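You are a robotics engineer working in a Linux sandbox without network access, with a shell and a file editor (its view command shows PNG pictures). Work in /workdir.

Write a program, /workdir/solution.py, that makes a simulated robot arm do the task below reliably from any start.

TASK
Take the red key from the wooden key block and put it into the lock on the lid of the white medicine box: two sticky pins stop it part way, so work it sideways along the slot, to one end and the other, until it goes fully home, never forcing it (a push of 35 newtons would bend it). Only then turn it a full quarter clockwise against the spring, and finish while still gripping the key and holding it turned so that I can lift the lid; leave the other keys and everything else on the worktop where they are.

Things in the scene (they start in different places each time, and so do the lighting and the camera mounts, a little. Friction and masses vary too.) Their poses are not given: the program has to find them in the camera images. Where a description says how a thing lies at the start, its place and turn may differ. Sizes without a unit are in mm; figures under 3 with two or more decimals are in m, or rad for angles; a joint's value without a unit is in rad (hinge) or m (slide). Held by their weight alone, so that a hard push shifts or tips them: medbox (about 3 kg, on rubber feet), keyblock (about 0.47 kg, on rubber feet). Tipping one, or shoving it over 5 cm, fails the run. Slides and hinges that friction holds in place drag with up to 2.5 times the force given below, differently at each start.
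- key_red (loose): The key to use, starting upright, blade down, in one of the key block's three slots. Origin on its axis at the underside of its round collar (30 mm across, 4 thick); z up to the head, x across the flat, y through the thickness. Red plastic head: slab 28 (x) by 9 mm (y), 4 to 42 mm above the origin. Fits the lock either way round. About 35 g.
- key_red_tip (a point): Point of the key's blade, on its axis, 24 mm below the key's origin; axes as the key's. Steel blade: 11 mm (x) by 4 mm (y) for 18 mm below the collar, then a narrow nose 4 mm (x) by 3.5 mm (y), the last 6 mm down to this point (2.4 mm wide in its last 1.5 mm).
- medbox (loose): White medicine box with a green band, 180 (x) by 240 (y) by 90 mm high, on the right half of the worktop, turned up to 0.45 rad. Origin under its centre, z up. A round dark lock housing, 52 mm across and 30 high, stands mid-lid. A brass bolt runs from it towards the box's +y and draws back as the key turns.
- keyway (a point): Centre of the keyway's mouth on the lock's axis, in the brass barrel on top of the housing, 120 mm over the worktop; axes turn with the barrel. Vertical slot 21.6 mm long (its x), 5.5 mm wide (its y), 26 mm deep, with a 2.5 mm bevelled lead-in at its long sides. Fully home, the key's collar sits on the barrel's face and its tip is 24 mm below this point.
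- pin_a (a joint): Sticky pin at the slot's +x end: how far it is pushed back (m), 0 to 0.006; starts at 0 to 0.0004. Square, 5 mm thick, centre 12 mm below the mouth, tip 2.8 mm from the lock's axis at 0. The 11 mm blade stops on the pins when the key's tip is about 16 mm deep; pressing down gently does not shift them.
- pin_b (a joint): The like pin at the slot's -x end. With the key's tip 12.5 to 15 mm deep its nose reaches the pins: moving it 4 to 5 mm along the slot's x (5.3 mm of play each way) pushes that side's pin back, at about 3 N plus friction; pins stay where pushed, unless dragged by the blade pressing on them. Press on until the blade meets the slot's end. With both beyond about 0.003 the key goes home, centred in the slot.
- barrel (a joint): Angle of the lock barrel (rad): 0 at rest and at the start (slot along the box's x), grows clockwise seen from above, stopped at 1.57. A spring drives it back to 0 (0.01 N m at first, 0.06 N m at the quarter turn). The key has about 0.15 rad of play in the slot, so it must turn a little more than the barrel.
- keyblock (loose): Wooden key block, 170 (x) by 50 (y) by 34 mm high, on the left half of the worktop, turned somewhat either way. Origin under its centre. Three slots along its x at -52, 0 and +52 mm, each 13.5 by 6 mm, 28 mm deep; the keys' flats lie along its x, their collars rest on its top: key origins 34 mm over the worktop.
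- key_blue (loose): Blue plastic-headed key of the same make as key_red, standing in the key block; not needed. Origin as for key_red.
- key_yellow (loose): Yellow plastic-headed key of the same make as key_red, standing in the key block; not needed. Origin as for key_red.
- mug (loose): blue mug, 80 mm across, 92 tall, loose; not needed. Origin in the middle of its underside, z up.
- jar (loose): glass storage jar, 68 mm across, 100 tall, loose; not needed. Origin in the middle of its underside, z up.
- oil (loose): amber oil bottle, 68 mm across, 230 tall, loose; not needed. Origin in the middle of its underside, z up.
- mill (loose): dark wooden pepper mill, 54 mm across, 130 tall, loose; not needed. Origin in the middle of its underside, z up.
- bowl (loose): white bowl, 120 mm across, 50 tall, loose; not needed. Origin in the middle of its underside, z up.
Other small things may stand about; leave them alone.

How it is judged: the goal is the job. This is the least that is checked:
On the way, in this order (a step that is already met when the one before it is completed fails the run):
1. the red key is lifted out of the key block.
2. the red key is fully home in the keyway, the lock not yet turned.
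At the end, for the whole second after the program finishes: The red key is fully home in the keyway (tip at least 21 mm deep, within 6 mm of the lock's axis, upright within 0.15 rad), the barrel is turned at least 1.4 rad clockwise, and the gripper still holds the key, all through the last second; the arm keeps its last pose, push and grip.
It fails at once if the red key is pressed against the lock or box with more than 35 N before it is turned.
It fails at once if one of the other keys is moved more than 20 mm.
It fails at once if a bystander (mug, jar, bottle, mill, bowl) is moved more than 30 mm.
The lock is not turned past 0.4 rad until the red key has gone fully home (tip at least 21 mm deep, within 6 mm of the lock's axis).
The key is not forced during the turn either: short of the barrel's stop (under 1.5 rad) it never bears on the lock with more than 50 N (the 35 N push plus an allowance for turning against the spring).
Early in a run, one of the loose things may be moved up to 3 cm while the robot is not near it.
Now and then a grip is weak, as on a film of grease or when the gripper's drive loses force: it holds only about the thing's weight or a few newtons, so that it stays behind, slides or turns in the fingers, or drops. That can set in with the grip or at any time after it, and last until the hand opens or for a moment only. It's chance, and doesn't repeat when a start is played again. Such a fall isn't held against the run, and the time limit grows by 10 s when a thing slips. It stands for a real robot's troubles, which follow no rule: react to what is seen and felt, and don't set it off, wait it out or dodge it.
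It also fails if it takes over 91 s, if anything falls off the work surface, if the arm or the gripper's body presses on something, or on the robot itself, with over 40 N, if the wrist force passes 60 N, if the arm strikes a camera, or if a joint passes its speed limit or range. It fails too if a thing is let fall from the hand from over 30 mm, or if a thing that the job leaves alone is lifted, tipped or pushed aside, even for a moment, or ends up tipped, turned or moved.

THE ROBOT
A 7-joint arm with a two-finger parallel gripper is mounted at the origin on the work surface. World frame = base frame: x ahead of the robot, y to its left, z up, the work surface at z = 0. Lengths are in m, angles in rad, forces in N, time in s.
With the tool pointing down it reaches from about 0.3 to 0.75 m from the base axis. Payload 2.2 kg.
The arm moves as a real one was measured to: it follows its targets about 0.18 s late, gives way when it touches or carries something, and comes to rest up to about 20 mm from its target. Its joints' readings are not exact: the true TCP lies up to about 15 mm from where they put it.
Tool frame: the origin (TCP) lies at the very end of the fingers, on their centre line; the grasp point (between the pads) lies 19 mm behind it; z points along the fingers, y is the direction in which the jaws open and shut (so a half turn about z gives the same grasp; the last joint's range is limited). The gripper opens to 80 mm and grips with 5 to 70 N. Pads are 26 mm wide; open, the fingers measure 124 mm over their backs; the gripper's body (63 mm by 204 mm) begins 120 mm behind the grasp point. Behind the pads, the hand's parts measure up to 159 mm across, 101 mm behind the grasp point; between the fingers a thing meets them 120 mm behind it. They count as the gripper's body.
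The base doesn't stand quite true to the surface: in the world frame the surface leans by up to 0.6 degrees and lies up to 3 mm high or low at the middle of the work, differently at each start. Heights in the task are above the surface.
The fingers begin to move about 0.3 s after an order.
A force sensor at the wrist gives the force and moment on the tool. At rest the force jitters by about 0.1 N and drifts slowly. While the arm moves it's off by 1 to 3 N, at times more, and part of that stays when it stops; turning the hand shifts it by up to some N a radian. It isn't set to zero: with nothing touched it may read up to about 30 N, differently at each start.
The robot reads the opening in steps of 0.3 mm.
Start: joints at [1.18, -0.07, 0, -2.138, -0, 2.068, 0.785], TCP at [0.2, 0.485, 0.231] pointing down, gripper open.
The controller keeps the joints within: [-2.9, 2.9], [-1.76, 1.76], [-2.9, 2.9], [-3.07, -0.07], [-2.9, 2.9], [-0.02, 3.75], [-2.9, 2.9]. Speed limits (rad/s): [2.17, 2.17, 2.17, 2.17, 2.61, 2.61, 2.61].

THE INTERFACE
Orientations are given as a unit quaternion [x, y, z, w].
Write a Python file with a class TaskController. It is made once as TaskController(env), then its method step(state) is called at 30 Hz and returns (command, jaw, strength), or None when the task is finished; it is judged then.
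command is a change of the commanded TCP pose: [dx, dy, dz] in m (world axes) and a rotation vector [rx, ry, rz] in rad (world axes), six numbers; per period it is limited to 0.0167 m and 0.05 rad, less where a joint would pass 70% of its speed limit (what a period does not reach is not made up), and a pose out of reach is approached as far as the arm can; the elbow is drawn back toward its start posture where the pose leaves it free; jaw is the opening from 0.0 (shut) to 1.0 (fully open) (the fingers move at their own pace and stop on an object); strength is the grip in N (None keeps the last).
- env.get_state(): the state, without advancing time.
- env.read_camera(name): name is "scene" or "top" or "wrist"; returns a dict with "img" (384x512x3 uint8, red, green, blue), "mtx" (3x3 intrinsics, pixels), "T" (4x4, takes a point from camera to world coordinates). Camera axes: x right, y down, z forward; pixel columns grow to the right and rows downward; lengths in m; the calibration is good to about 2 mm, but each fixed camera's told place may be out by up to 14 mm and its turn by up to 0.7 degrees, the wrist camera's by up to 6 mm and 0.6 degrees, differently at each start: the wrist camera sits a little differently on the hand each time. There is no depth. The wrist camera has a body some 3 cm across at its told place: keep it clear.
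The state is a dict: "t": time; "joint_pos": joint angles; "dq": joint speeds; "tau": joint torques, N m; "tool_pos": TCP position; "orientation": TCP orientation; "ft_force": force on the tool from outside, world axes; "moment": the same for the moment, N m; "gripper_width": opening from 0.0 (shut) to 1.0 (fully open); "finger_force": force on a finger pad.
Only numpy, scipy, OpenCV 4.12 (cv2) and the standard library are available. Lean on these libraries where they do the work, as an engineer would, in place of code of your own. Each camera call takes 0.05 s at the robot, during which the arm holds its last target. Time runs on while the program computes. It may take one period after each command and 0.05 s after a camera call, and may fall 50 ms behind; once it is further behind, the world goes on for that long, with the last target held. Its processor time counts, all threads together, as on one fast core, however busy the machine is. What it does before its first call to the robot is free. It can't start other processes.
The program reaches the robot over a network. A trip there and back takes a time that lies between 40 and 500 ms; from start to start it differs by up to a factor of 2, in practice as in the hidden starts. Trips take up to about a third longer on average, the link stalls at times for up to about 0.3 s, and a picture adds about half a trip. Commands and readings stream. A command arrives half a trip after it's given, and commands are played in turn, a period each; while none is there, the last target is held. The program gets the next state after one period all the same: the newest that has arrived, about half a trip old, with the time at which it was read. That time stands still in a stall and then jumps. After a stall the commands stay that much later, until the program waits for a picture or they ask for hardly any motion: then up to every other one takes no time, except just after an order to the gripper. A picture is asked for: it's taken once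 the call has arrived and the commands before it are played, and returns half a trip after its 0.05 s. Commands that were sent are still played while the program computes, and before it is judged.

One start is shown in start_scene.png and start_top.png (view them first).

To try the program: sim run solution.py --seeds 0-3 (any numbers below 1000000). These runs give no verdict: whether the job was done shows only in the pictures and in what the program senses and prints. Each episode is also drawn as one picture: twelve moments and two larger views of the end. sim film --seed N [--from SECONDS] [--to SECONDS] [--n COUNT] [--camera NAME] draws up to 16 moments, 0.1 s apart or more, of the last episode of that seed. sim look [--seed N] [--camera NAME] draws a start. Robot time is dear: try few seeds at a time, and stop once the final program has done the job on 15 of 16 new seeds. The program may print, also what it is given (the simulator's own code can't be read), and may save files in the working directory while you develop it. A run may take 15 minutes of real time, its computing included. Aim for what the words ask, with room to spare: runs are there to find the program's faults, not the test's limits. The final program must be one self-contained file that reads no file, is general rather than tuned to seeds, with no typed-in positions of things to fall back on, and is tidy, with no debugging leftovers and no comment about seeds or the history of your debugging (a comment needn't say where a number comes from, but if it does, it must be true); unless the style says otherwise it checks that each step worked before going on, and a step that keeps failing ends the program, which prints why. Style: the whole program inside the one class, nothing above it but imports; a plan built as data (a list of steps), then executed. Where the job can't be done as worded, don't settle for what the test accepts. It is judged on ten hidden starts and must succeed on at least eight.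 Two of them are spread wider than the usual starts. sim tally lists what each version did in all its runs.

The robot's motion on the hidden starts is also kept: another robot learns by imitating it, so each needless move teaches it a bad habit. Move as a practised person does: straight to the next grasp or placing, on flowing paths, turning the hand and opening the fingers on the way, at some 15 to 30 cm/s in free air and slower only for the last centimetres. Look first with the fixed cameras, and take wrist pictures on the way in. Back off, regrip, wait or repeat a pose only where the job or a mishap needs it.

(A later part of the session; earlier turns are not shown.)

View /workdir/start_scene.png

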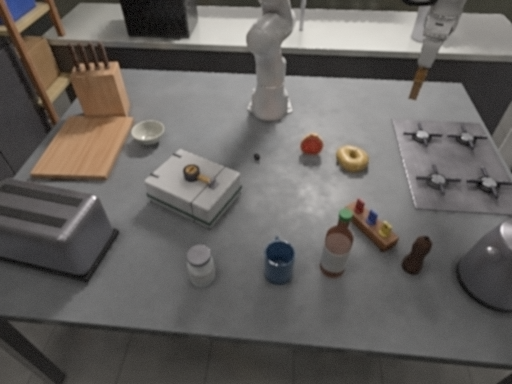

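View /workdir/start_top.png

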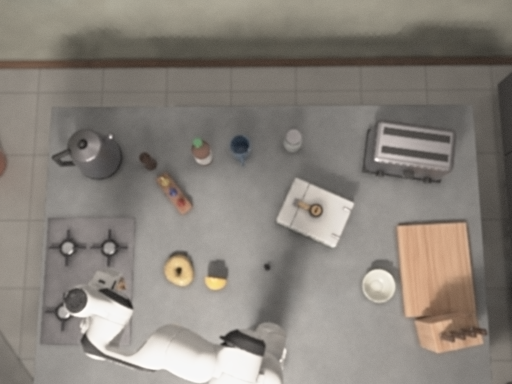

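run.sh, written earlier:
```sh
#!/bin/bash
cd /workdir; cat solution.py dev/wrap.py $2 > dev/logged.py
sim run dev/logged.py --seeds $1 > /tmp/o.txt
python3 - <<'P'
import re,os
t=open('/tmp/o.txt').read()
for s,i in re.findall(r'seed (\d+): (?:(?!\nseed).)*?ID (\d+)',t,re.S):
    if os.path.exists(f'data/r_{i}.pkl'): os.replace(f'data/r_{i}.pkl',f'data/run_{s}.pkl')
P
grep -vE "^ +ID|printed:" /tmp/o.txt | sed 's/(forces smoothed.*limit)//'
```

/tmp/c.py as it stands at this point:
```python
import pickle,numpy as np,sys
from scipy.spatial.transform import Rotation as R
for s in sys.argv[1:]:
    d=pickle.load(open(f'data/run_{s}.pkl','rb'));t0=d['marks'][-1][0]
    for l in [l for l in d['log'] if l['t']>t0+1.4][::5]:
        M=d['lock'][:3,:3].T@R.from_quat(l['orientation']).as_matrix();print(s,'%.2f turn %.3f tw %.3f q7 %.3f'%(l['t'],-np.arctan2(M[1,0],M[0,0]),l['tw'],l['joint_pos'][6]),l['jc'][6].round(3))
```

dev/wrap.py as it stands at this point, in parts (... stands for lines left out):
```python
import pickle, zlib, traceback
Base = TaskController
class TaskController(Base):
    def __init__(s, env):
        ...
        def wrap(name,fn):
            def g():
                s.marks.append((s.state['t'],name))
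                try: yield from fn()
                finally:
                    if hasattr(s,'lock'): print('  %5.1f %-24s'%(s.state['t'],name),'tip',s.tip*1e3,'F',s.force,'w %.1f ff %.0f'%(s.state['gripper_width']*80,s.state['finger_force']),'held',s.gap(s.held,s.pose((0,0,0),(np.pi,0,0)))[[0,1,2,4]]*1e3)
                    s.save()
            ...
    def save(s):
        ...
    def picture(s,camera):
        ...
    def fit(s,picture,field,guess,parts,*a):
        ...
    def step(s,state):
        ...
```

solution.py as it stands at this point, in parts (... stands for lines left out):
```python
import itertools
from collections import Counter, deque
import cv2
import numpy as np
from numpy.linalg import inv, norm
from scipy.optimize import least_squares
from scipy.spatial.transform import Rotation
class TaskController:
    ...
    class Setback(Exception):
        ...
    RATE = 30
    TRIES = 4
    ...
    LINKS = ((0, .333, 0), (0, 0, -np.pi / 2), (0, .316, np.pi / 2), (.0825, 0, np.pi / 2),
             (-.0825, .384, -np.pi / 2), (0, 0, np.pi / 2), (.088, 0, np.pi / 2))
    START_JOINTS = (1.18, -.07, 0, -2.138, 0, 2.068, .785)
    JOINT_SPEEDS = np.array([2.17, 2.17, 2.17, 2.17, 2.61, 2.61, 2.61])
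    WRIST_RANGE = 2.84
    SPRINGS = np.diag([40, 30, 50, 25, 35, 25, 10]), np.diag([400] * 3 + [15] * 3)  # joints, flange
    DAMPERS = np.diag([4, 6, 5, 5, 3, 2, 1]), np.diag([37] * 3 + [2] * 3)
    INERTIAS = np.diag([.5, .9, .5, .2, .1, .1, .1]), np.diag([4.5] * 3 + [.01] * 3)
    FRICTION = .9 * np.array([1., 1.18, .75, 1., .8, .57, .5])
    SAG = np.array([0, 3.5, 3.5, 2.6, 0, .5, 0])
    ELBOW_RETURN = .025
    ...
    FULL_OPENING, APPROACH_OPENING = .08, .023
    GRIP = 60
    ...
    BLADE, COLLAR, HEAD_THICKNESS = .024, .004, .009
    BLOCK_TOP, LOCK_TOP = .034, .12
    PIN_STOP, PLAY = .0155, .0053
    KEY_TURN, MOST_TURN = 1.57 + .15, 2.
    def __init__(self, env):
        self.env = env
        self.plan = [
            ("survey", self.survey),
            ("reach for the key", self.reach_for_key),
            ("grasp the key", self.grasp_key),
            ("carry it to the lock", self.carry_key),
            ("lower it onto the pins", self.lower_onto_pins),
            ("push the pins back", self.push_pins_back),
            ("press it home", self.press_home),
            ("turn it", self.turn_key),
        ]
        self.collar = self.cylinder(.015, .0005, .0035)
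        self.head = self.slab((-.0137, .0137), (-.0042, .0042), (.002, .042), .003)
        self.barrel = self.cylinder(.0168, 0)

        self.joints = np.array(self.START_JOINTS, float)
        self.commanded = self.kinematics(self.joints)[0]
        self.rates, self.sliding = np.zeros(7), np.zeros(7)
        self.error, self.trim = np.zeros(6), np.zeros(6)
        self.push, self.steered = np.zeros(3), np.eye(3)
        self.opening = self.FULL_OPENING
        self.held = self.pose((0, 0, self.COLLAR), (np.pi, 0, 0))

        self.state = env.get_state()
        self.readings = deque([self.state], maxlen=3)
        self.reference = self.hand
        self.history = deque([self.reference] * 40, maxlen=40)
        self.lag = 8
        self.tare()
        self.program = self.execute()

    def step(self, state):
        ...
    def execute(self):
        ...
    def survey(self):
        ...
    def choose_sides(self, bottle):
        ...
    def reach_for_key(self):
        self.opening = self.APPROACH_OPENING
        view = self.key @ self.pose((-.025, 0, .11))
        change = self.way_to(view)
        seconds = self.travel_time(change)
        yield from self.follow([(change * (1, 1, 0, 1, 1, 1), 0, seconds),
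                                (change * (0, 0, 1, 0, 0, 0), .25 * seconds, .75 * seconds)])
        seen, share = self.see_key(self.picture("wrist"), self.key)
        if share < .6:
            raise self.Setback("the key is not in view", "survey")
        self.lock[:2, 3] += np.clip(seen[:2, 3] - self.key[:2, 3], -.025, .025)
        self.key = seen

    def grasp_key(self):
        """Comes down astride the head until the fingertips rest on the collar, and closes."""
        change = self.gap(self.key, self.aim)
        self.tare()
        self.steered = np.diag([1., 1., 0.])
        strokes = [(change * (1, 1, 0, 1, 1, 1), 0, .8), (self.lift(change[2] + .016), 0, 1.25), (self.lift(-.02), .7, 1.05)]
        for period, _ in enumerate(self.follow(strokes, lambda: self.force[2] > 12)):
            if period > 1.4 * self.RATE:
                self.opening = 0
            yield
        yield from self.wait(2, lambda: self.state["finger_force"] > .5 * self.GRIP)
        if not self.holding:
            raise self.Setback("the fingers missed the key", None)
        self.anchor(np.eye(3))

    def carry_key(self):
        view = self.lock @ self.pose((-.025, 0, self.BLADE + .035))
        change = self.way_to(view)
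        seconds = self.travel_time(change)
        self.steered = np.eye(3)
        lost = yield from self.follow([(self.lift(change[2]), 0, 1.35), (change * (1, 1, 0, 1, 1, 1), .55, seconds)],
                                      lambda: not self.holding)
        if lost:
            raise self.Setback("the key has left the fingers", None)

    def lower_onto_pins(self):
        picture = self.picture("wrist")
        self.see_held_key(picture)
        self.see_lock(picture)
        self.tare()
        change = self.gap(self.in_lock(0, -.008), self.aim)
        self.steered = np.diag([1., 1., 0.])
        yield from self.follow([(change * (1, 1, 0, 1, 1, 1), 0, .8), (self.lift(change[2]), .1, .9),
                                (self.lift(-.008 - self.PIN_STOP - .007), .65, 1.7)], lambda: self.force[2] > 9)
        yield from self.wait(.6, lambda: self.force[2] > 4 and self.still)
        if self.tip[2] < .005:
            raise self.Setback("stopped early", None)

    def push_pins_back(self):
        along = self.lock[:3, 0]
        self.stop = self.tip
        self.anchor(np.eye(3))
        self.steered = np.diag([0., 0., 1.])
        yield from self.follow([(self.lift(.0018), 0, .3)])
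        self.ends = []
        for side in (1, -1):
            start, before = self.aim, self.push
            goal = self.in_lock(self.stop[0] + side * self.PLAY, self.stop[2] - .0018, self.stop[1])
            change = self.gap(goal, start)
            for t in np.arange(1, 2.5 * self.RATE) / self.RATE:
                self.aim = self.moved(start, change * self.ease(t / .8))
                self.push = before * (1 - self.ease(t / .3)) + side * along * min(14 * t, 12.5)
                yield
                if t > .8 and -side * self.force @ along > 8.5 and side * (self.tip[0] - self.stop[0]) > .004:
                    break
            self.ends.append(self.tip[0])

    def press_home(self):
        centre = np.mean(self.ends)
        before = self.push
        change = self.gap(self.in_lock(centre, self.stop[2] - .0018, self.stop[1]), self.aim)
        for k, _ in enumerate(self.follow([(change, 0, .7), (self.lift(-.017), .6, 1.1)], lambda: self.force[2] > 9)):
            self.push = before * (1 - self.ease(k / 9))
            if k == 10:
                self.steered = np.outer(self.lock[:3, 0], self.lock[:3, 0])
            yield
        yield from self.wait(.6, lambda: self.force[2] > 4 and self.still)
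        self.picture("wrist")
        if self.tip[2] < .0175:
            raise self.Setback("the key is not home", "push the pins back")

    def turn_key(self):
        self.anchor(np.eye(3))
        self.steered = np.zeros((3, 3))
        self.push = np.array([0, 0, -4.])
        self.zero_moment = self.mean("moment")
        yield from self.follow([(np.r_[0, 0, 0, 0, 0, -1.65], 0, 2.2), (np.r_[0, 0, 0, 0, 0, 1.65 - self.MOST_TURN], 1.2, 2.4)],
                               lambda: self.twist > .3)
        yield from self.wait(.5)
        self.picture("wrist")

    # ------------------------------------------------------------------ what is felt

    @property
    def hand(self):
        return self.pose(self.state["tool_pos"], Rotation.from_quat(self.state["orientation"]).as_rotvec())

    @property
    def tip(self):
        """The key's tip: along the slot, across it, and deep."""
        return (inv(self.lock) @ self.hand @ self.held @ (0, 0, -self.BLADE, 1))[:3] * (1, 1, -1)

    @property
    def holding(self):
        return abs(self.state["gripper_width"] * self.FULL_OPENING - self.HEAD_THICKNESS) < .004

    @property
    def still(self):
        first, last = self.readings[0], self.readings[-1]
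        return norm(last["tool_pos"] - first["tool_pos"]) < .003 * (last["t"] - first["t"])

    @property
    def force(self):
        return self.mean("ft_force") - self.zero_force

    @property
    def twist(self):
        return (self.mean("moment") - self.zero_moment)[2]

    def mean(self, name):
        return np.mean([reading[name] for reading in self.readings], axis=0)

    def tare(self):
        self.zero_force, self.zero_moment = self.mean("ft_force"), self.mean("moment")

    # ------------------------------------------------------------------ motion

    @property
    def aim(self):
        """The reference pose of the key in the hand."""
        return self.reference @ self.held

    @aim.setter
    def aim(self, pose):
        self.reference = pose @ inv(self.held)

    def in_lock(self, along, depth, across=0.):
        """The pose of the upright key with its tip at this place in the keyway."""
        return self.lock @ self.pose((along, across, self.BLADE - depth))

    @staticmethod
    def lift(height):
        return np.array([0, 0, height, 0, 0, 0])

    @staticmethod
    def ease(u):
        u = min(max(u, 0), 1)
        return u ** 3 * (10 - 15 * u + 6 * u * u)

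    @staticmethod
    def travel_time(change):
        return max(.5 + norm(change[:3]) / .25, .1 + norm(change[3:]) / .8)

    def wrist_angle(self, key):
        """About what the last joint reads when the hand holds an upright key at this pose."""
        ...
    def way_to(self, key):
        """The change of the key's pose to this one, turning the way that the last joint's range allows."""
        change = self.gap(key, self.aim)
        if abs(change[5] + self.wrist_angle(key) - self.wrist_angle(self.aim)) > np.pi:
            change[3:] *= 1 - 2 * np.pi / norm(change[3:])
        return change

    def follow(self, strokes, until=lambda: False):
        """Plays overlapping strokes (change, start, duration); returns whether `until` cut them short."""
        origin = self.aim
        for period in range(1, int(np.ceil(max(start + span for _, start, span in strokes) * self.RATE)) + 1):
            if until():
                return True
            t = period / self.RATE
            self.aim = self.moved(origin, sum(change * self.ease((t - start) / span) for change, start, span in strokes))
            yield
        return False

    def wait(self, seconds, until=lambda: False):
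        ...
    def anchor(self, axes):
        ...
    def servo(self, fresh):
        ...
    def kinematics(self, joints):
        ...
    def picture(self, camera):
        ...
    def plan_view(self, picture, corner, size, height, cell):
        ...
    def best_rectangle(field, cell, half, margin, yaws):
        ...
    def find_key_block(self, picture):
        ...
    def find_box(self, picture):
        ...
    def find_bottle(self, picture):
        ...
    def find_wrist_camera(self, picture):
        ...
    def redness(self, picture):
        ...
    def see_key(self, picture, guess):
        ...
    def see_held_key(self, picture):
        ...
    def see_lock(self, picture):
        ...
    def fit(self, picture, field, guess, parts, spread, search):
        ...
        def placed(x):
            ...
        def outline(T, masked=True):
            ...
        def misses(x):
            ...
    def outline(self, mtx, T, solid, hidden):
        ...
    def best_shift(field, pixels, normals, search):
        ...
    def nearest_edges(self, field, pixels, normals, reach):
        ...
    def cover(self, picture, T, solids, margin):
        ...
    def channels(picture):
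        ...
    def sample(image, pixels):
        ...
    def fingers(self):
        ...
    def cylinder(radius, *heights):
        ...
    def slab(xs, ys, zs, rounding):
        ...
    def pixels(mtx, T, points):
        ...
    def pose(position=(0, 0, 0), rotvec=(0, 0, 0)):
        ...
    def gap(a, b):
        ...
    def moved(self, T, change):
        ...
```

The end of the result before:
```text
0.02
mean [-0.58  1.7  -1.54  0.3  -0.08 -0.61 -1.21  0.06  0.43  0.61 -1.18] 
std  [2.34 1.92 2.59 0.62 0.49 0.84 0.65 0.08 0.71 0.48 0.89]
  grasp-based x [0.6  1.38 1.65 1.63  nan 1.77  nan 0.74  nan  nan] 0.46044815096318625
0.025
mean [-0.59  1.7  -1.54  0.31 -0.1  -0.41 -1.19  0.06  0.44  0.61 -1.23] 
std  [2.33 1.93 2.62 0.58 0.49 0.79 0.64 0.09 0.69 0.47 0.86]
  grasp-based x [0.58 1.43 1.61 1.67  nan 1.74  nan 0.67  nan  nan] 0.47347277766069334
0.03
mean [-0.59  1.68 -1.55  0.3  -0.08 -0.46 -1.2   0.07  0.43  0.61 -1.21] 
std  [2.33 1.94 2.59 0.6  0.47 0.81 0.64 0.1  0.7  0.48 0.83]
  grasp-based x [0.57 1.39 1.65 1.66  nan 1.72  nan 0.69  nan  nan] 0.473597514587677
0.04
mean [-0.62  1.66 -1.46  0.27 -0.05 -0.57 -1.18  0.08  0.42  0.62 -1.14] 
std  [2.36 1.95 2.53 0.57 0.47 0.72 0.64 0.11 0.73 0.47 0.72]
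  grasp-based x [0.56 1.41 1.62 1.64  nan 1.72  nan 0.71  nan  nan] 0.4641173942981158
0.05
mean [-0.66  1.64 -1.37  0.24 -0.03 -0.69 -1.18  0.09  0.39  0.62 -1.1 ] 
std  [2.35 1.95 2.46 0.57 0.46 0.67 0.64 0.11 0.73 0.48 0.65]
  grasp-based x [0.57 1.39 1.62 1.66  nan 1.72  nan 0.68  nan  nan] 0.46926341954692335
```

```bash
cd /workdir; python3 - <<'E'
s=open('solution.py').read()
s=s.replace("-ROW","-.045").replace("self.cylinder(.0168, 0)","self.cylinder(.01675, 0)").replace(".08, .023",".08, .021")
a=s.index("        self.plan = [");b=s.index("        self.collar =")
s=s[:a]+'''        self.plan = [
            ("survey", self.survey),
            ("reach for the key", self.reach_for_key),
            ("grasp the key", self.grasp_key),
            ("carry it to the lock", self.carry_key),
            ("lower it onto the pins", self.lower_onto_pins),
            ("push the pins back", self.push_pins_back),
            ("press it home", self.press_home),
            ("turn it", self.turn_key),
        ]
'''+s[b:]
a=s.index("    def grasp_key");b=s.index("    # ------------------------------------------------------------------ what is felt")
s=s[:a]+'''    def grasp_key(self):
        """Comes down astride the head until the fingertips rest on the collar, and closes."""
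        change = self.gap(self.key, self.aim)
        self.steered = self.LEVEL
        if change[2] < -.02:
            self.tare()
            strokes = [(change * self.ACROSS, 0, .8), (self.lift(change[2] + .016), 0, 1.25), (self.lift(-.019), .7, 1.05)]
        else:
            strokes = [(change + self.lift(-.003), 0, .6)]
        closing = max(start + span for _, start, span in strokes) - .35

        def close_on_arrival(t):
            if t > closing and not self.closed:
                self.opening = 0

        if (yield from self.follow(strokes, lambda: self.force[2] > 12, close_on_arrival)):
            self.opening = self.APPROACH_OPENING
            raise self.Setback("the fingers met something", "reach for the key")
        yield from self.grip("reach for the key")
        self.anchor()

    def grip(self, otherwise):
        """Closes on the key between the fingers, and opens and closes again if the grip is weak."""
        for _ in range(self.TRIES):
            if self.opening == 0 and not self.closed:
                yield from self.wait(1.5, lambda: self.closed)
                yield from self.wait(.2, lambda: self.firm)
                if not self.holding:
                    break
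                if self.firm:
                    return
            self.opening = self.APPROACH_OPENING
            yield from self.wait(1.5, lambda: self.width > .016)
            self.opening = 0
        self.opening = self.APPROACH_OPENING
        raise self.Setback("the fingers do not get a firm hold of the key", otherwise)

    def carry_key(self):
        """Draws the key straight up, swings it over to the lock and looks at both."""
        change = self.way_to(self.lock @ self.pose((-.025, 0, self.BLADE + .035)))
        self.steered = np.eye(3)

        def over_block():
            return norm(self.gap(self.aim, self.key)[:2]) < .003

        strokes = [(self.lift(change[2]), 0, 1.35), (change * self.ACROSS, .55, self.travel_time(change))]
        if (yield from self.follow(strokes, lambda: not self.holding or (over_block() and not self.firm))):
            yield from self.wait(.3, lambda: self.still)
            if self.holding:
                raise self.Setback("the grip is weak", "grasp the key")
            raise self.Setback("the key has left the fingers", "reach for the key")
        picture = self.picture("wrist")
        self.see_held_key(picture)
        self.see_lock(picture)
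        self.middle = 0.

    def lower_onto_pins(self):
        self.tare()
        self.steered = self.LEVEL
        change = self.gap(self.in_lock(0, -.008), self.aim)
        strokes = [(change * self.ACROSS, 0, .8), (self.lift(change[2]), .1, .9), (self.lift(-.03), .65, 1.7)]
        yield from self.press(strokes, self.PIN_STOP)
        if self.tip[2] < .007:
            raise self.Setback("stopped early", None)

    def press(self, strokes, depth):
        """Follows the strokes down until the key rests at about this depth, or resists sooner."""
        def seated():
            return self.force[2] > 9 or (self.force[2] > 3 and self.tip[2] > depth - .003 and self.still)

        if not (yield from self.follow(strokes, seated)):
            yield from self.wait(.5, seated)
        if not self.holding:
            raise self.Setback("the key has left the fingers", None)

    def push_pins_back(self):
        """Eases the blade off the pins and presses it to one end of the slot, then the other."""
        if not self.firm:
            yield from self.grip(None)
        along, (_, across, self.stop) = self.lock[:3, 0], self.tip
        self.anchor()
        self.steered = np.eye(3) - self.LEVEL
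        ends = []
        for side in (1, -1):
            change = self.gap(self.in_lock(self.middle + side * self.PLAY, self.stop - .0018, across), self.aim)
            before = self.push

            def lean(t):
                self.push = before * (1 - self.ease(t / .3)) + side * along * np.clip(15 * (t - .15), 0, 13)

            def travel():
                return side * (self.tip[0] - self.middle)

            def slipping():
                return not self.firm or travel() > 2 * self.PLAY

            strokes = [(self.lift(change[2]), 0, .3), (change * self.ACROSS, .15, .7), (np.zeros(6), 0, 2)]
            yield from self.follow(strokes, lambda: slipping() or (-side * self.force @ along > 8.5 and travel() > .004), lean)
            if slipping():
                return
            ends.append(self.tip[0])
        self.middle = np.mean(ends)

    def press_home(self):
        change = self.gap(self.in_lock(self.middle, self.stop - .0018, self.tip[1]), self.aim)
        before = self.push

        def relax(t):
            self.push = before * (1 - self.ease(t / .3))

        yield from self.follow([(change, 0, .6)], during=relax)
        self.steered = np.outer(self.lock[:3, 0], self.lock[:3, 0])
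        yield from self.press([(self.lift(-.016), 0, 1.1)], self.BLADE)
        if self.tip[2] < .0205:
            raise self.Setback("the key is not home", "push the pins back")

    def turn_key(self):
        """Turns clockwise, leaning lightly on the collar, until the barrel's stop is felt."""
        self.anchor()
        self.steered, self.push = np.zeros((3, 3)), np.array([0, 0, -3.])
        if not self.firm:
            yield from self.grip(None)
        if self.turned < .2:
            self.zero_moment = self.mean("moment")

        def at_stop():
            return self.twist > .2 and self.turned > self.KEY_TURN - .1

        left = self.MOST_TURN - self.turned
        quick = max(left - .35, 0)
        seconds = .3 + quick / .87
        strokes = [(self.spin(-quick), 0, seconds), (self.spin(quick - left), max(seconds - 1.2, 0), 2.2)]
        yield from self.follow(strokes, lambda: at_stop() or self.twist > .35 or not self.firm)
        yield from self.wait(.5, lambda: not self.firm)
        if not self.firm:
            raise self.Setback("the grip is weak", "turn it")
        if not at_stop():
            raise self.Setback("the barrel is not at its stop", None)

'''+s[b:]
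a=s.index("    @property\n    def holding");b=s.index("    @property\n    def still")
s=s[:a]+'''    @property
    def turned(self):
        """How far the key is turned clockwise from the slot's direction at rest."""
        return self.gap(self.lock, self.hand @ self.held)[5]

    @property
    def width(self):
        return self.state["gripper_width"] * self.FULL_OPENING

    @property
    def closed(self):
        return self.width < .012

    @property
    def holding(self):
        return self.width > .005

    @property
    def firm(self):
        return self.holding and self.closed and self.state["finger_force"] > .5 * self.GRIP

'''+s[b:]
a=s.index("    def follow");b=s.index("    def servo")
s=s[:a]+'''    def follow(self, strokes, until=lambda: False, during=lambda t: None):
        """Plays overlapping strokes (change, start, duration); returns whether `until` cut them short."""
        origin, end = self.aim, max(start + span for _, start, span in strokes)
        t, pace, braking = 0., 1., 0.
        while t < end:
            if not braking and until():
                braking = .05 / (norm(self.rates) + 1e-3)
            pace -= braking
            if pace <= 0:
                break
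            t += pace / self.RATE
            self.aim = self.moved(origin, sum(change * self.ease((t - start) / span) for change, start, span in strokes))
            during(t)
            yield
        return braking > 0

    def wait(self, seconds, until):
        for _ in range(int(seconds * self.RATE)):
            if until():
                return
            yield

    def anchor(self):
        """Puts the reference where the hand is."""
        self.reference = self.moved(self.reference, self.gap(self.hand, self.reference) * (1, 1, 1, 0, 0, 0))
        self.history.extend([self.reference] * self.history.maxlen)

'''+s[b:]
s=s.replace('''    @staticmethod
    def ease''','''    @staticmethod
    def spin(angle):
        return np.array([0, 0, 0, 0, 0, angle])

    @staticmethod
    def ease''')
s=s.replace("    TRIES = 4\n","    TRIES = 4\n    ACROSS, LEVEL = np.array([1, 1, 0, 1, 1, 1]), np.diag([1., 1., 0.])\n")
s=s.replace("change * (1, 1, 0, 1, 1, 1)","change * self.ACROSS").replace("change * (0, 0, 1, 0, 0, 0)","self.lift(change[2])")
s=s.replace("braking = .05 / (norm(self.rates) + 1e-3)","braking = .12 / (norm(self.rates) + 1e-3)")
s=s.replace("        self.opening = self.APPROACH_OPENING\n        view =","        self.opening, self.steered = self.APPROACH_OPENING, np.eye(3)\n        view =")
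s=s.replace('raise self.Setback("the key is not in view", "survey")','raise self.Setback("the key is not in view", None)')
open('solution.py','w').write(s)
E
sed -i "s/print('  %5.1f %-24s'/print('  %5.1f %-24s'/" dev/wrap.py
cat > dev/sum.py <<'E'
import pickle,sys,numpy as np
for s in sys.argv[1:]:
    d=pickle.load(open(f'data/run_{s}.pkl','rb'));L=d['log'];ev=[];last=0;prev=False
    for i,l in enumerate(L):
        if l['finger_force']>10 and not prev and l['gripper_width']<.12: last=l['t'];prev=True
        if prev and l['finger_force']<10:
            prev=False;ev.append('%.1f(+%.1f,%s,ff%.1f)'%(l['t'],l['t']-last,[n for t,n in d['marks'] if t<=l['t']][-1][:6],L[min(i+6,len(L)-1)]['finger_force']))
    print(s,ev,'tw %.2f'%L[-1]['tw'])
E
dev/run.sh 4-11 | cut -c1-130; python3 dev/sum.py $(seq 4 11)
```

```text
seed 4: ran (30.74 s, 0.22 s of it while the program computed)
  peaks : {'wrist_N': 12.36, 'joint_speed': 0.28}
        0.8 survey                   tip [-580.3  545.1  -80. ] F [ 0.  -0.1 -0. ] w 80.0 ff 0 held [0. 0. 4. 0.]
        3.8 reach for the key        tip [-105.7  349.3   -0.1] F [ 1.1  1.  -0.3] w 20.9 ff 0 held [0. 0. 4. 0.]
        6.1 grasp the key            tip [-55.9 348.9 101.5] F [-0.8 -0.5  2.6] w 6.6 ff 61 held [0. 0. 4. 0.]
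        9.2 carry it to the lock     tip [-51.2   8.6 -26.5] F [-1.  -0.9 -0.3] w 6.3 ff 60 held [-0.5  0.4  4.   0. ]
       12.0 lower it onto the pins   tip [ 1.   0.1 11.3] F [-1.1  1.4  8. ] w 6.3 ff 60 held [-0.5  0.4  4.   0. ]
       14.2 push the pins back       tip [-6.3  0.  10.3] F [ 8.3 -2.6  0.4] w 6.3 ff 60 held [-0.5  0.4  4.   0. ]
       16.4 press it home            tip [ 0.3  0.1 19.2] F [-1.1  0.9  4.4] w 6.3 ff 60 held [-0.5  0.4  4.   0. ]
    Setback at 'press it home': the key is not home; going on from 'push the pins back'.
       18.5 push the pins back       tip [-4.3  0.2 18.9] F [ 8.1 -3.  -0.2] w 6.3 ff 60 held [-0.5  0.4  4.   0. ]
       20.7 press it home            tip [ 1.5  0.2 19.3] F [-1.7  0.9  8.1] w 6.3 ff 60 held [-0.5  0.4  4.   0. ]
    Setback at 'press it home': the key is not home; going on from 'push the pins back'.
       22.7 push the pins back       tip [-4.4  0.2 18.7] F [ 8.  -3.1  0.1] w 6.3 ff 60 held [-0.5  0.4  4.   0. ]
       24.9 press it home            tip [ 1.5  0.2 19.4] F [-2.   1.1  8.8] w 6.3 ff 60 held [-0.5  0.4  4.   0. ]
    Setback at 'press it home': the key is not home; going on from 'push the pins back'.
       27.1 push the pins back       tip [-4.4  0.2 18.8] F [ 8.2 -2.8  0.7] w 6.3 ff 60 held [-0.5  0.4  4.   0. ]
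       29.2 press it home            tip [ 1.5  0.2 19.4] F [-2.   0.7  8.6] w 6.3 ff 60 held [-0.5  0.4  4.   0. ]
    Giving up at 'press it home': the key is not home.
seed 5: ran (19.56 s, 0.2 s of it while the program computed)
  peaks : {'wrist_N': 11.32, 'joint_speed': 0.55}
        0.8 survey                   tip [-500.8  505.8  -80. ] F [ 0.  -0.1 -0. ] w 80.0 ff 0 held [0. 0. 4. 0.]
        3.3 reach for the key        tip [-219.6  245.9   -0.6] F [ 1.5 -1.  -0.1] w 20.9 ff 0 held [0. 0. 4. 0.]
        5.5 grasp the key            tip [-183.1  242.8  104.9] F [-0.   0.9  2.2] w 6.6 ff 60 held [0. 0. 4. 0.]
        8.2 carry it to the lock     tip [ -3.6   1.6 -31.8] F [-0.8  0.1 -0.5] w 6.6 ff 60 held [-2.3  0.1  4.  -0. ]
       10.4 lower it onto the pins   tip [ 0.8  0.1 15.1] F [-0.7  0.6  3.9] w 6.6 ff 60 held [-2.3  0.1  4.  -0. ]
       12.7 push the pins back       tip [-6.7  0.2 13.9] F [ 8.4 -1.5  0.6] w 6.6 ff 61 held [-2.3  0.1  4.  -0. ]
       14.3 press it home            tip [ 0.2  0.5 23.4] F [-2.   1.   4.9] w 6.6 ff 61 held [-2.3  0.1  4.  -0. ]
       18.1 turn it                  tip [-0.2  1.1 23.3] F [-2.5  1.   4.5] w 7.0 ff 61 held [-2.3  0.1  4.  -0. ]
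    Giving up at 'turn it': the barrel is not at its stop.
seed 6: ran (18.41 s, 0.2 s of it while the program computed)
  peaks : {'wrist_N': 11.6, 'joint_speed': 0.53}
        0.7 survey                   tip [-393.9  767.4  -80. ] F [-0.   0.  -0.1] w 80.0 ff 0 held [0. 0. 4. 0.]
        3.1 reach for the key        tip [-109.9  468.2   -0.7] F [ 0.5 -1.  -0. ] w 20.9 ff 0 held [0. 0. 4. 0.]
        5.1 grasp the key            tip [-69.9 478.6 102. ] F [-0.6  0.5  4.2] w 7.0 ff 61 held [0. 0. 4. 0.]
        8.5 carry it to the lock     tip [-43.4   6.5 -27.3] F [-0.4 -0.1 -0.4] w 7.0 ff 61 held [-1.4 -0.   4.   0. ]
       10.8 lower it onto the pins   tip [ 1.1 -0.2 15.3] F [-1.1  0.8  5.4] w 7.0 ff 61 held [-1.4 -0.   4.   0. ]
       12.8 push the pins back       tip [-5.8 -0.4 14.1] F [ 8.5 -1.1 -0.7] w 6.6 ff 61 held [-1.4 -0.   4.   0. ]
       14.4 press it home            tip [ 1.  -0.1 23.4] F [-0.3  0.7  3.1] w 6.6 ff 62 held [-1.4 -0.   4.   0. ]
       17.0 turn it                  tip [ 1.   0.2 23.5] F [-0.2  0.4  3.2] w 6.6 ff 62 held [-1.4 -0.   4.   0. ]
    The key is home, turned and held.
seed 7: ran (24.32 s, 0.21 s of it while the program computed)
  peaks : {'wrist_N': 11.86, 'joint_speed': 0.54}
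        0.7 survey                   tip [-499.6  500.9  -80. ] F [-0.1  0.  -0. ] w 80.0 ff 0 held [0. 0. 4. 0.]
        2.9 reach for the key        tip [-181.7  408.9   -0.4] F [ 0.5 -0.6 -0.3] w 20.9 ff 0 held [0. 0. 4. 0.]
        5.0 grasp the key            tip [-147.8  421.6  100. ] F [-0.5  0.4  3.3] w 6.6 ff 61 held [0. 0. 4. 0.]
        8.2 carry it to the lock     tip [-10.1  19.4 -28.9] F [-0.5 -0.2 -0.3] w 6.6 ff 61 held [-1.5 -0.   4.   0. ]
       10.4 lower it onto the pins   tip [ 0.9  0.4 15.2] F [-1.   0.4  3.3] w 6.6 ff 61 held [-1.5 -0.   4.   0. ]
       13.0 push the pins back       tip [-6.5  1.  13.9] F [ 8.4 -1.6  0.6] w 6.6 ff 61 held [-1.5 -0.   4.   0. ]
       15.2 press it home            tip [ 2.7  1.5 15.8] F [-2.1  0.   7.7] w 6.6 ff 61 held [-1.5 -0.   4.   0. ]
    Setback at 'press it home': the key is not home; going on from 'push the pins back'.
       17.7 push the pins back       tip [-8.5  1.4 15.3] F [ 8.2 -2.4 -0.4] w 6.6 ff 61 held [-1.5 -0.   4.   0. ]
       19.5 press it home            tip [-1.5  1.7 23.7] F [-2.4  0.4  5.1] w 6.6 ff 62 held [-1.5 -0.   4.   0. ]
       22.6 turn it                  tip [-2.1  0.7 23.4] F [-2.3  0.8  4.5] w 7.0 ff 62 held [-1.5 -0.   4.   0. ]
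    The key is home, turned and held.
seed 8: ran (19.11 s, 0.22 s of it while the program computed)
  peaks : {'wrist_N': 11.87, 'joint_speed': 0.54}
        0.7 survey                   tip [-167.3  704.8  -80. ] F [ 0.   0.1 -0.1] w 80.0 ff 0 held [0. 0. 4. 0.]
        4.0 reach for the key        tip [213.1 223.5  -0.2] F [0.5 1.4 0. ] w 20.9 ff 0 held [0. 0. 4. 0.]
        6.0 grasp the key            tip [243.6 208.2 103.8] F [0.1 0.2 2.4] w 6.6 ff 60 held [0. 0. 4. 0.]
        8.9 carry it to the lock     tip [-35.7   5.4 -29.2] F [-0.9 -0.7 -0.4] w 6.6 ff 60 held [-1.5  0.3  4.   0. ]
       11.0 lower it onto the pins   tip [-0.2  0.4 15.6] F [-1.3  0.7  5.9] w 6.6 ff 60 held [-1.5  0.3  4.   0. ]
       13.0 push the pins back       tip [-5.9  0.6 14.9] F [ 8.4  2.4 -0.6] w 6.6 ff 61 held [-1.5  0.3  4.   0. ]
       14.6 press it home            tip [ 1.2  0.7 23.7] F [-0.4  0.8  3.4] w 6.6 ff 61 held [-1.5  0.3  4.   0. ]
       17.6 turn it                  tip [ 1.   1.  23.9] F [0.8 1.9 4. ] w 7.0 ff 61 held [-1.5  0.3  4.   0. ]
    The key is home, turned and held.
seed 9: ran (18.44 s, 0.18 s of it while the program computed)
  peaks : {'wrist_N': 11.09, 'joint_speed': 0.52}
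        0.6 survey                   tip [-291.5  789.7  -80. ] F [-0.1 -0.1 -0. ] w 80.0 ff 0 held [0. 0. 4. 0.]
        3.4 reach for the key        tip [-21.3 369.8  -0.8] F [ 0.  -0.4 -0.7] w 20.9 ff 0 held [0. 0. 4. 0.]
        5.3 grasp the key            tip [ -2.9 378.5 105.8] F [-1.2  1.3  2.7] w 7.0 ff 60 held [0. 0. 4. 0.]
        8.3 carry it to the lock     tip [-41.   12.6 -29.8] F [-0.3 -0.6 -0.2] w 7.0 ff 61 held [-0.6  0.1  4.  -0. ]
       10.4 lower it onto the pins   tip [ 0.3 -0.2 14.9] F [-0.9  0.7  3.9] w 7.0 ff 61 held [-0.6  0.1  4.  -0. ]
       12.4 push the pins back       tip [-6.2 -0.4 14. ] F [ 8.2  2.6 -0.3] w 7.0 ff 61 held [-0.6  0.1  4.  -0. ]
       13.9 press it home            tip [ 0.4 -0.1 23.2] F [-0.5  0.5  3.1] w 7.0 ff 61 held [-0.6  0.1  4.  -0. ]
       17.0 turn it                  tip [ 0.   0.3 23.1] F [0.3 0.5 3.4] w 7.0 ff 62 held [-0.6  0.1  4.  -0. ]
    The key is home, turned and held.
seed 10: ran (18.41 s, 0.23 s of it while the program computed)
  peaks : {'wrist_N': 11.66, 'joint_speed': 0.52}
        0.7 survey                   tip [-594.   548.7  -80. ] F [ 0.  -0.  -0.1] w 80.0 ff 0 held [0. 0. 4. 0.]
        3.0 reach for the key        tip [-324.4  318.9   -1. ] F [ 0.3 -0.2 -0.4] w 20.9 ff 0 held [0. 0. 4. 0.]
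        5.0 grasp the key            tip [-289.9  329.   102.7] F [-0.9  0.5  5. ] w 7.0 ff 61 held [0. 0. 4. 0.]
        8.1 carry it to the lock     tip [-44.4  26.7 -28.3] F [0.  0.2 0.1] w 6.6 ff 61 held [-1.5  0.2  4.  -0. ]
       10.4 lower it onto the pins   tip [ 1.   0.1 15.8] F [-1.1  0.7  5.4] w 6.6 ff 61 held [-1.5  0.2  4.  -0. ]
       12.5 push the pins back       tip [-6.4 -0.  14.5] F [ 8.1 -3.  -0.1] w 6.6 ff 61 held [-1.5  0.2  4.  -0. ]
       14.0 press it home            tip [ 0.3  0.2 24. ] F [-0.4  0.3  3.2] w 6.6 ff 62 held [-1.5  0.2  4.  -0. ]
       17.0 turn it                  tip [-0.4 -0.1 24. ] F [-0.5 -0.5  3.9] w 6.6 ff 62 held [-1.5  0.2  4.  -0. ]
    The key is home, turned and held.
seed 11: ran (18.81 s, 0.21 s of it while the program computed)
  peaks : {'wrist_N': 11.61, 'joint_speed': 0.54}
        0.8 survey                   tip [-560.9  509.7  -80. ] F [ 0.  -0.1  0. ] w 80.0 ff 0 held [0. 0. 4. 0.]
        2.8 reach for the key        tip [-383.9  360.1   -0. ] F [ 0.2 -0.6  0.4] w 20.9 ff 0 held [0. 0. 4. 0.]
        4.8 grasp the key            tip [-326.2  379.7  109.6] F [0.2 1.  2. ] w 6.6 ff 61 held [0. 0. 4. 0.]
        8.2 carry it to the lock     tip [-15.6  -8.9 -33.1] F [-0.5  0.4 -0.7] w 6.6 ff 61 held [-0.  -0.6  4.   0. ]
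       10.4 lower it onto the pins   tip [ 1.8  1.5 13.7] F [-0.7  1.1  7.3] w 6.6 ff 61 held [-0.  -0.6  4.   0. ]
       12.5 push the pins back       tip [-4.   1.8 13.2] F [ 8.4 -3.3 -0. ] w 6.6 ff 61 held [-0.  -0.6  4.   0. ]
       14.1 press it home            tip [ 2.8  2.1 21.8] F [-0.5  0.6  3.6] w 6.6 ff 61 held [-0.  -0.6  4.   0. ]
       17.3 turn it                  tip [ 0.1 -1.  21.5] F [ 1.  -0.8  0.4] w 7.0 ff 61 held [-0.  -0.6  4.   0. ]
    The key is home, turned and held.
seed 4 drawn, picture: /workdir/pics/film_45_4.png
seed 5 drawn, picture: /workdir/pics/film_45_5.png
seed 6 drawn, picture: /workdir/pics/film_45_6.png
seed 7 drawn, picture: /workdir/pics/film_45_7.png
seed 8 drawn, picture: /workdir/pics/film_45_8.png
seed 9 drawn, picture: /workdir/pics/film_45_9.png
seed 10 drawn, picture: /workdir/pics/film_45_10.png
seed 11 drawn, picture: /workdir/pics/film_45_11.png
8 run
4 ['8.6(+2.5,carry ,ff60.0)'] tw 0.00
5 [] tw 0.09
6 [] tw 0.28
7 [] tw 0.40
8 [] tw 0.31
9 [] tw 0.25
10 [] tw 0.35
11 [] tw 0.29
```

```bash
cd /workdir; python3 /tmp/c.py 5; python3 dev/show.py 11; cp /tmp/w.png /tmp/w11.png; python3 dev/show.py 4 7 17; cp /tmp/w.png /tmp/w4.png; cp /tmp/pl.png /tmp/pl4.png;python3 dev/show.py 5 ; cp /tmp/w.png /tmp/w5.png; python3 dev/show.py 7 9; python3 -c "
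import cv2,numpy as np
cv2.imwrite('/tmp/w.png',np.hstack([cv2.imread(f'/tmp/w{i}.png')[:700,600:1200] for i in (4,5,11)]))"
```

View /tmp/w.png

View /tmp/pl.png

View /tmp/pl4.png

```text
5 15.78 turn 0.909 tw -0.153 q7 1.683 2.262
5 15.95 turn 1.142 tw -0.194 q7 1.916 2.422
5 16.12 turn 1.357 tw -0.236 q7 2.132 2.535
5 16.28 turn 1.540 tw -0.259 q7 2.314 2.6
5 16.45 turn 1.680 tw -0.262 q7 2.453 2.645
5 16.62 turn 1.780 tw -0.237 q7 2.548 2.699
5 16.78 turn 1.835 tw -0.161 q7 2.599 2.74
5 16.95 turn 1.881 tw -0.082 q7 2.645 2.768
5 17.12 turn 1.920 tw -0.033 q7 2.685 2.785
5 17.29 turn 1.952 tw 0.043 q7 2.716 2.791
5 17.45 turn 1.971 tw 0.060 q7 2.736 2.792
5 17.62 turn 1.980 tw 0.076 q7 2.745 2.793
5 17.78 turn 1.982 tw 0.082 q7 2.747 2.794
5 17.95 turn 1.983 tw 0.080 q7 2.748 2.795
2 reach for the key q 1.00 [394.3 277.7  35.6]
3 carry it to the lock q 0.05 [ 535.4 -183.7  178.9]
3 carry it to the lock q 0.99 [ 554.  -182.4  124.3]
3 carry it to the lock q 1.00 [ 553.4 -181.8  121.5]
2 reach for the key q 0.96 [637.1 107.2  41.3]
3 carry it to the lock q 0.97 [ 536.9 -228.5  179. ]
3 carry it to the lock q 1.00 [ 581.9 -255.1  131.3]
3 carry it to the lock q 0.99 [ 581.7 -254.9  128.5]
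2 reach for the key q 0.99 [459.2 151.9  40.4]
3 carry it to the lock q 0.24 [ 556.6 -117.5  179.2]
3 carry it to the lock q 0.99 [ 560.6 -119.7  125.8]
3 carry it to the lock q 1.00 [ 559.9 -119.3  123.2]
2 reach for the key q 0.98 [532.2 329.4  44.4]
3 carry it to the lock q 0.37 [ 556.5 -106.3  178.8]
3 carry it to the lock q 0.98 [ 562.2 -127.4  128.7]
3 carry it to the lock q 1.00 [ 561.3 -127.2  125.8]
```

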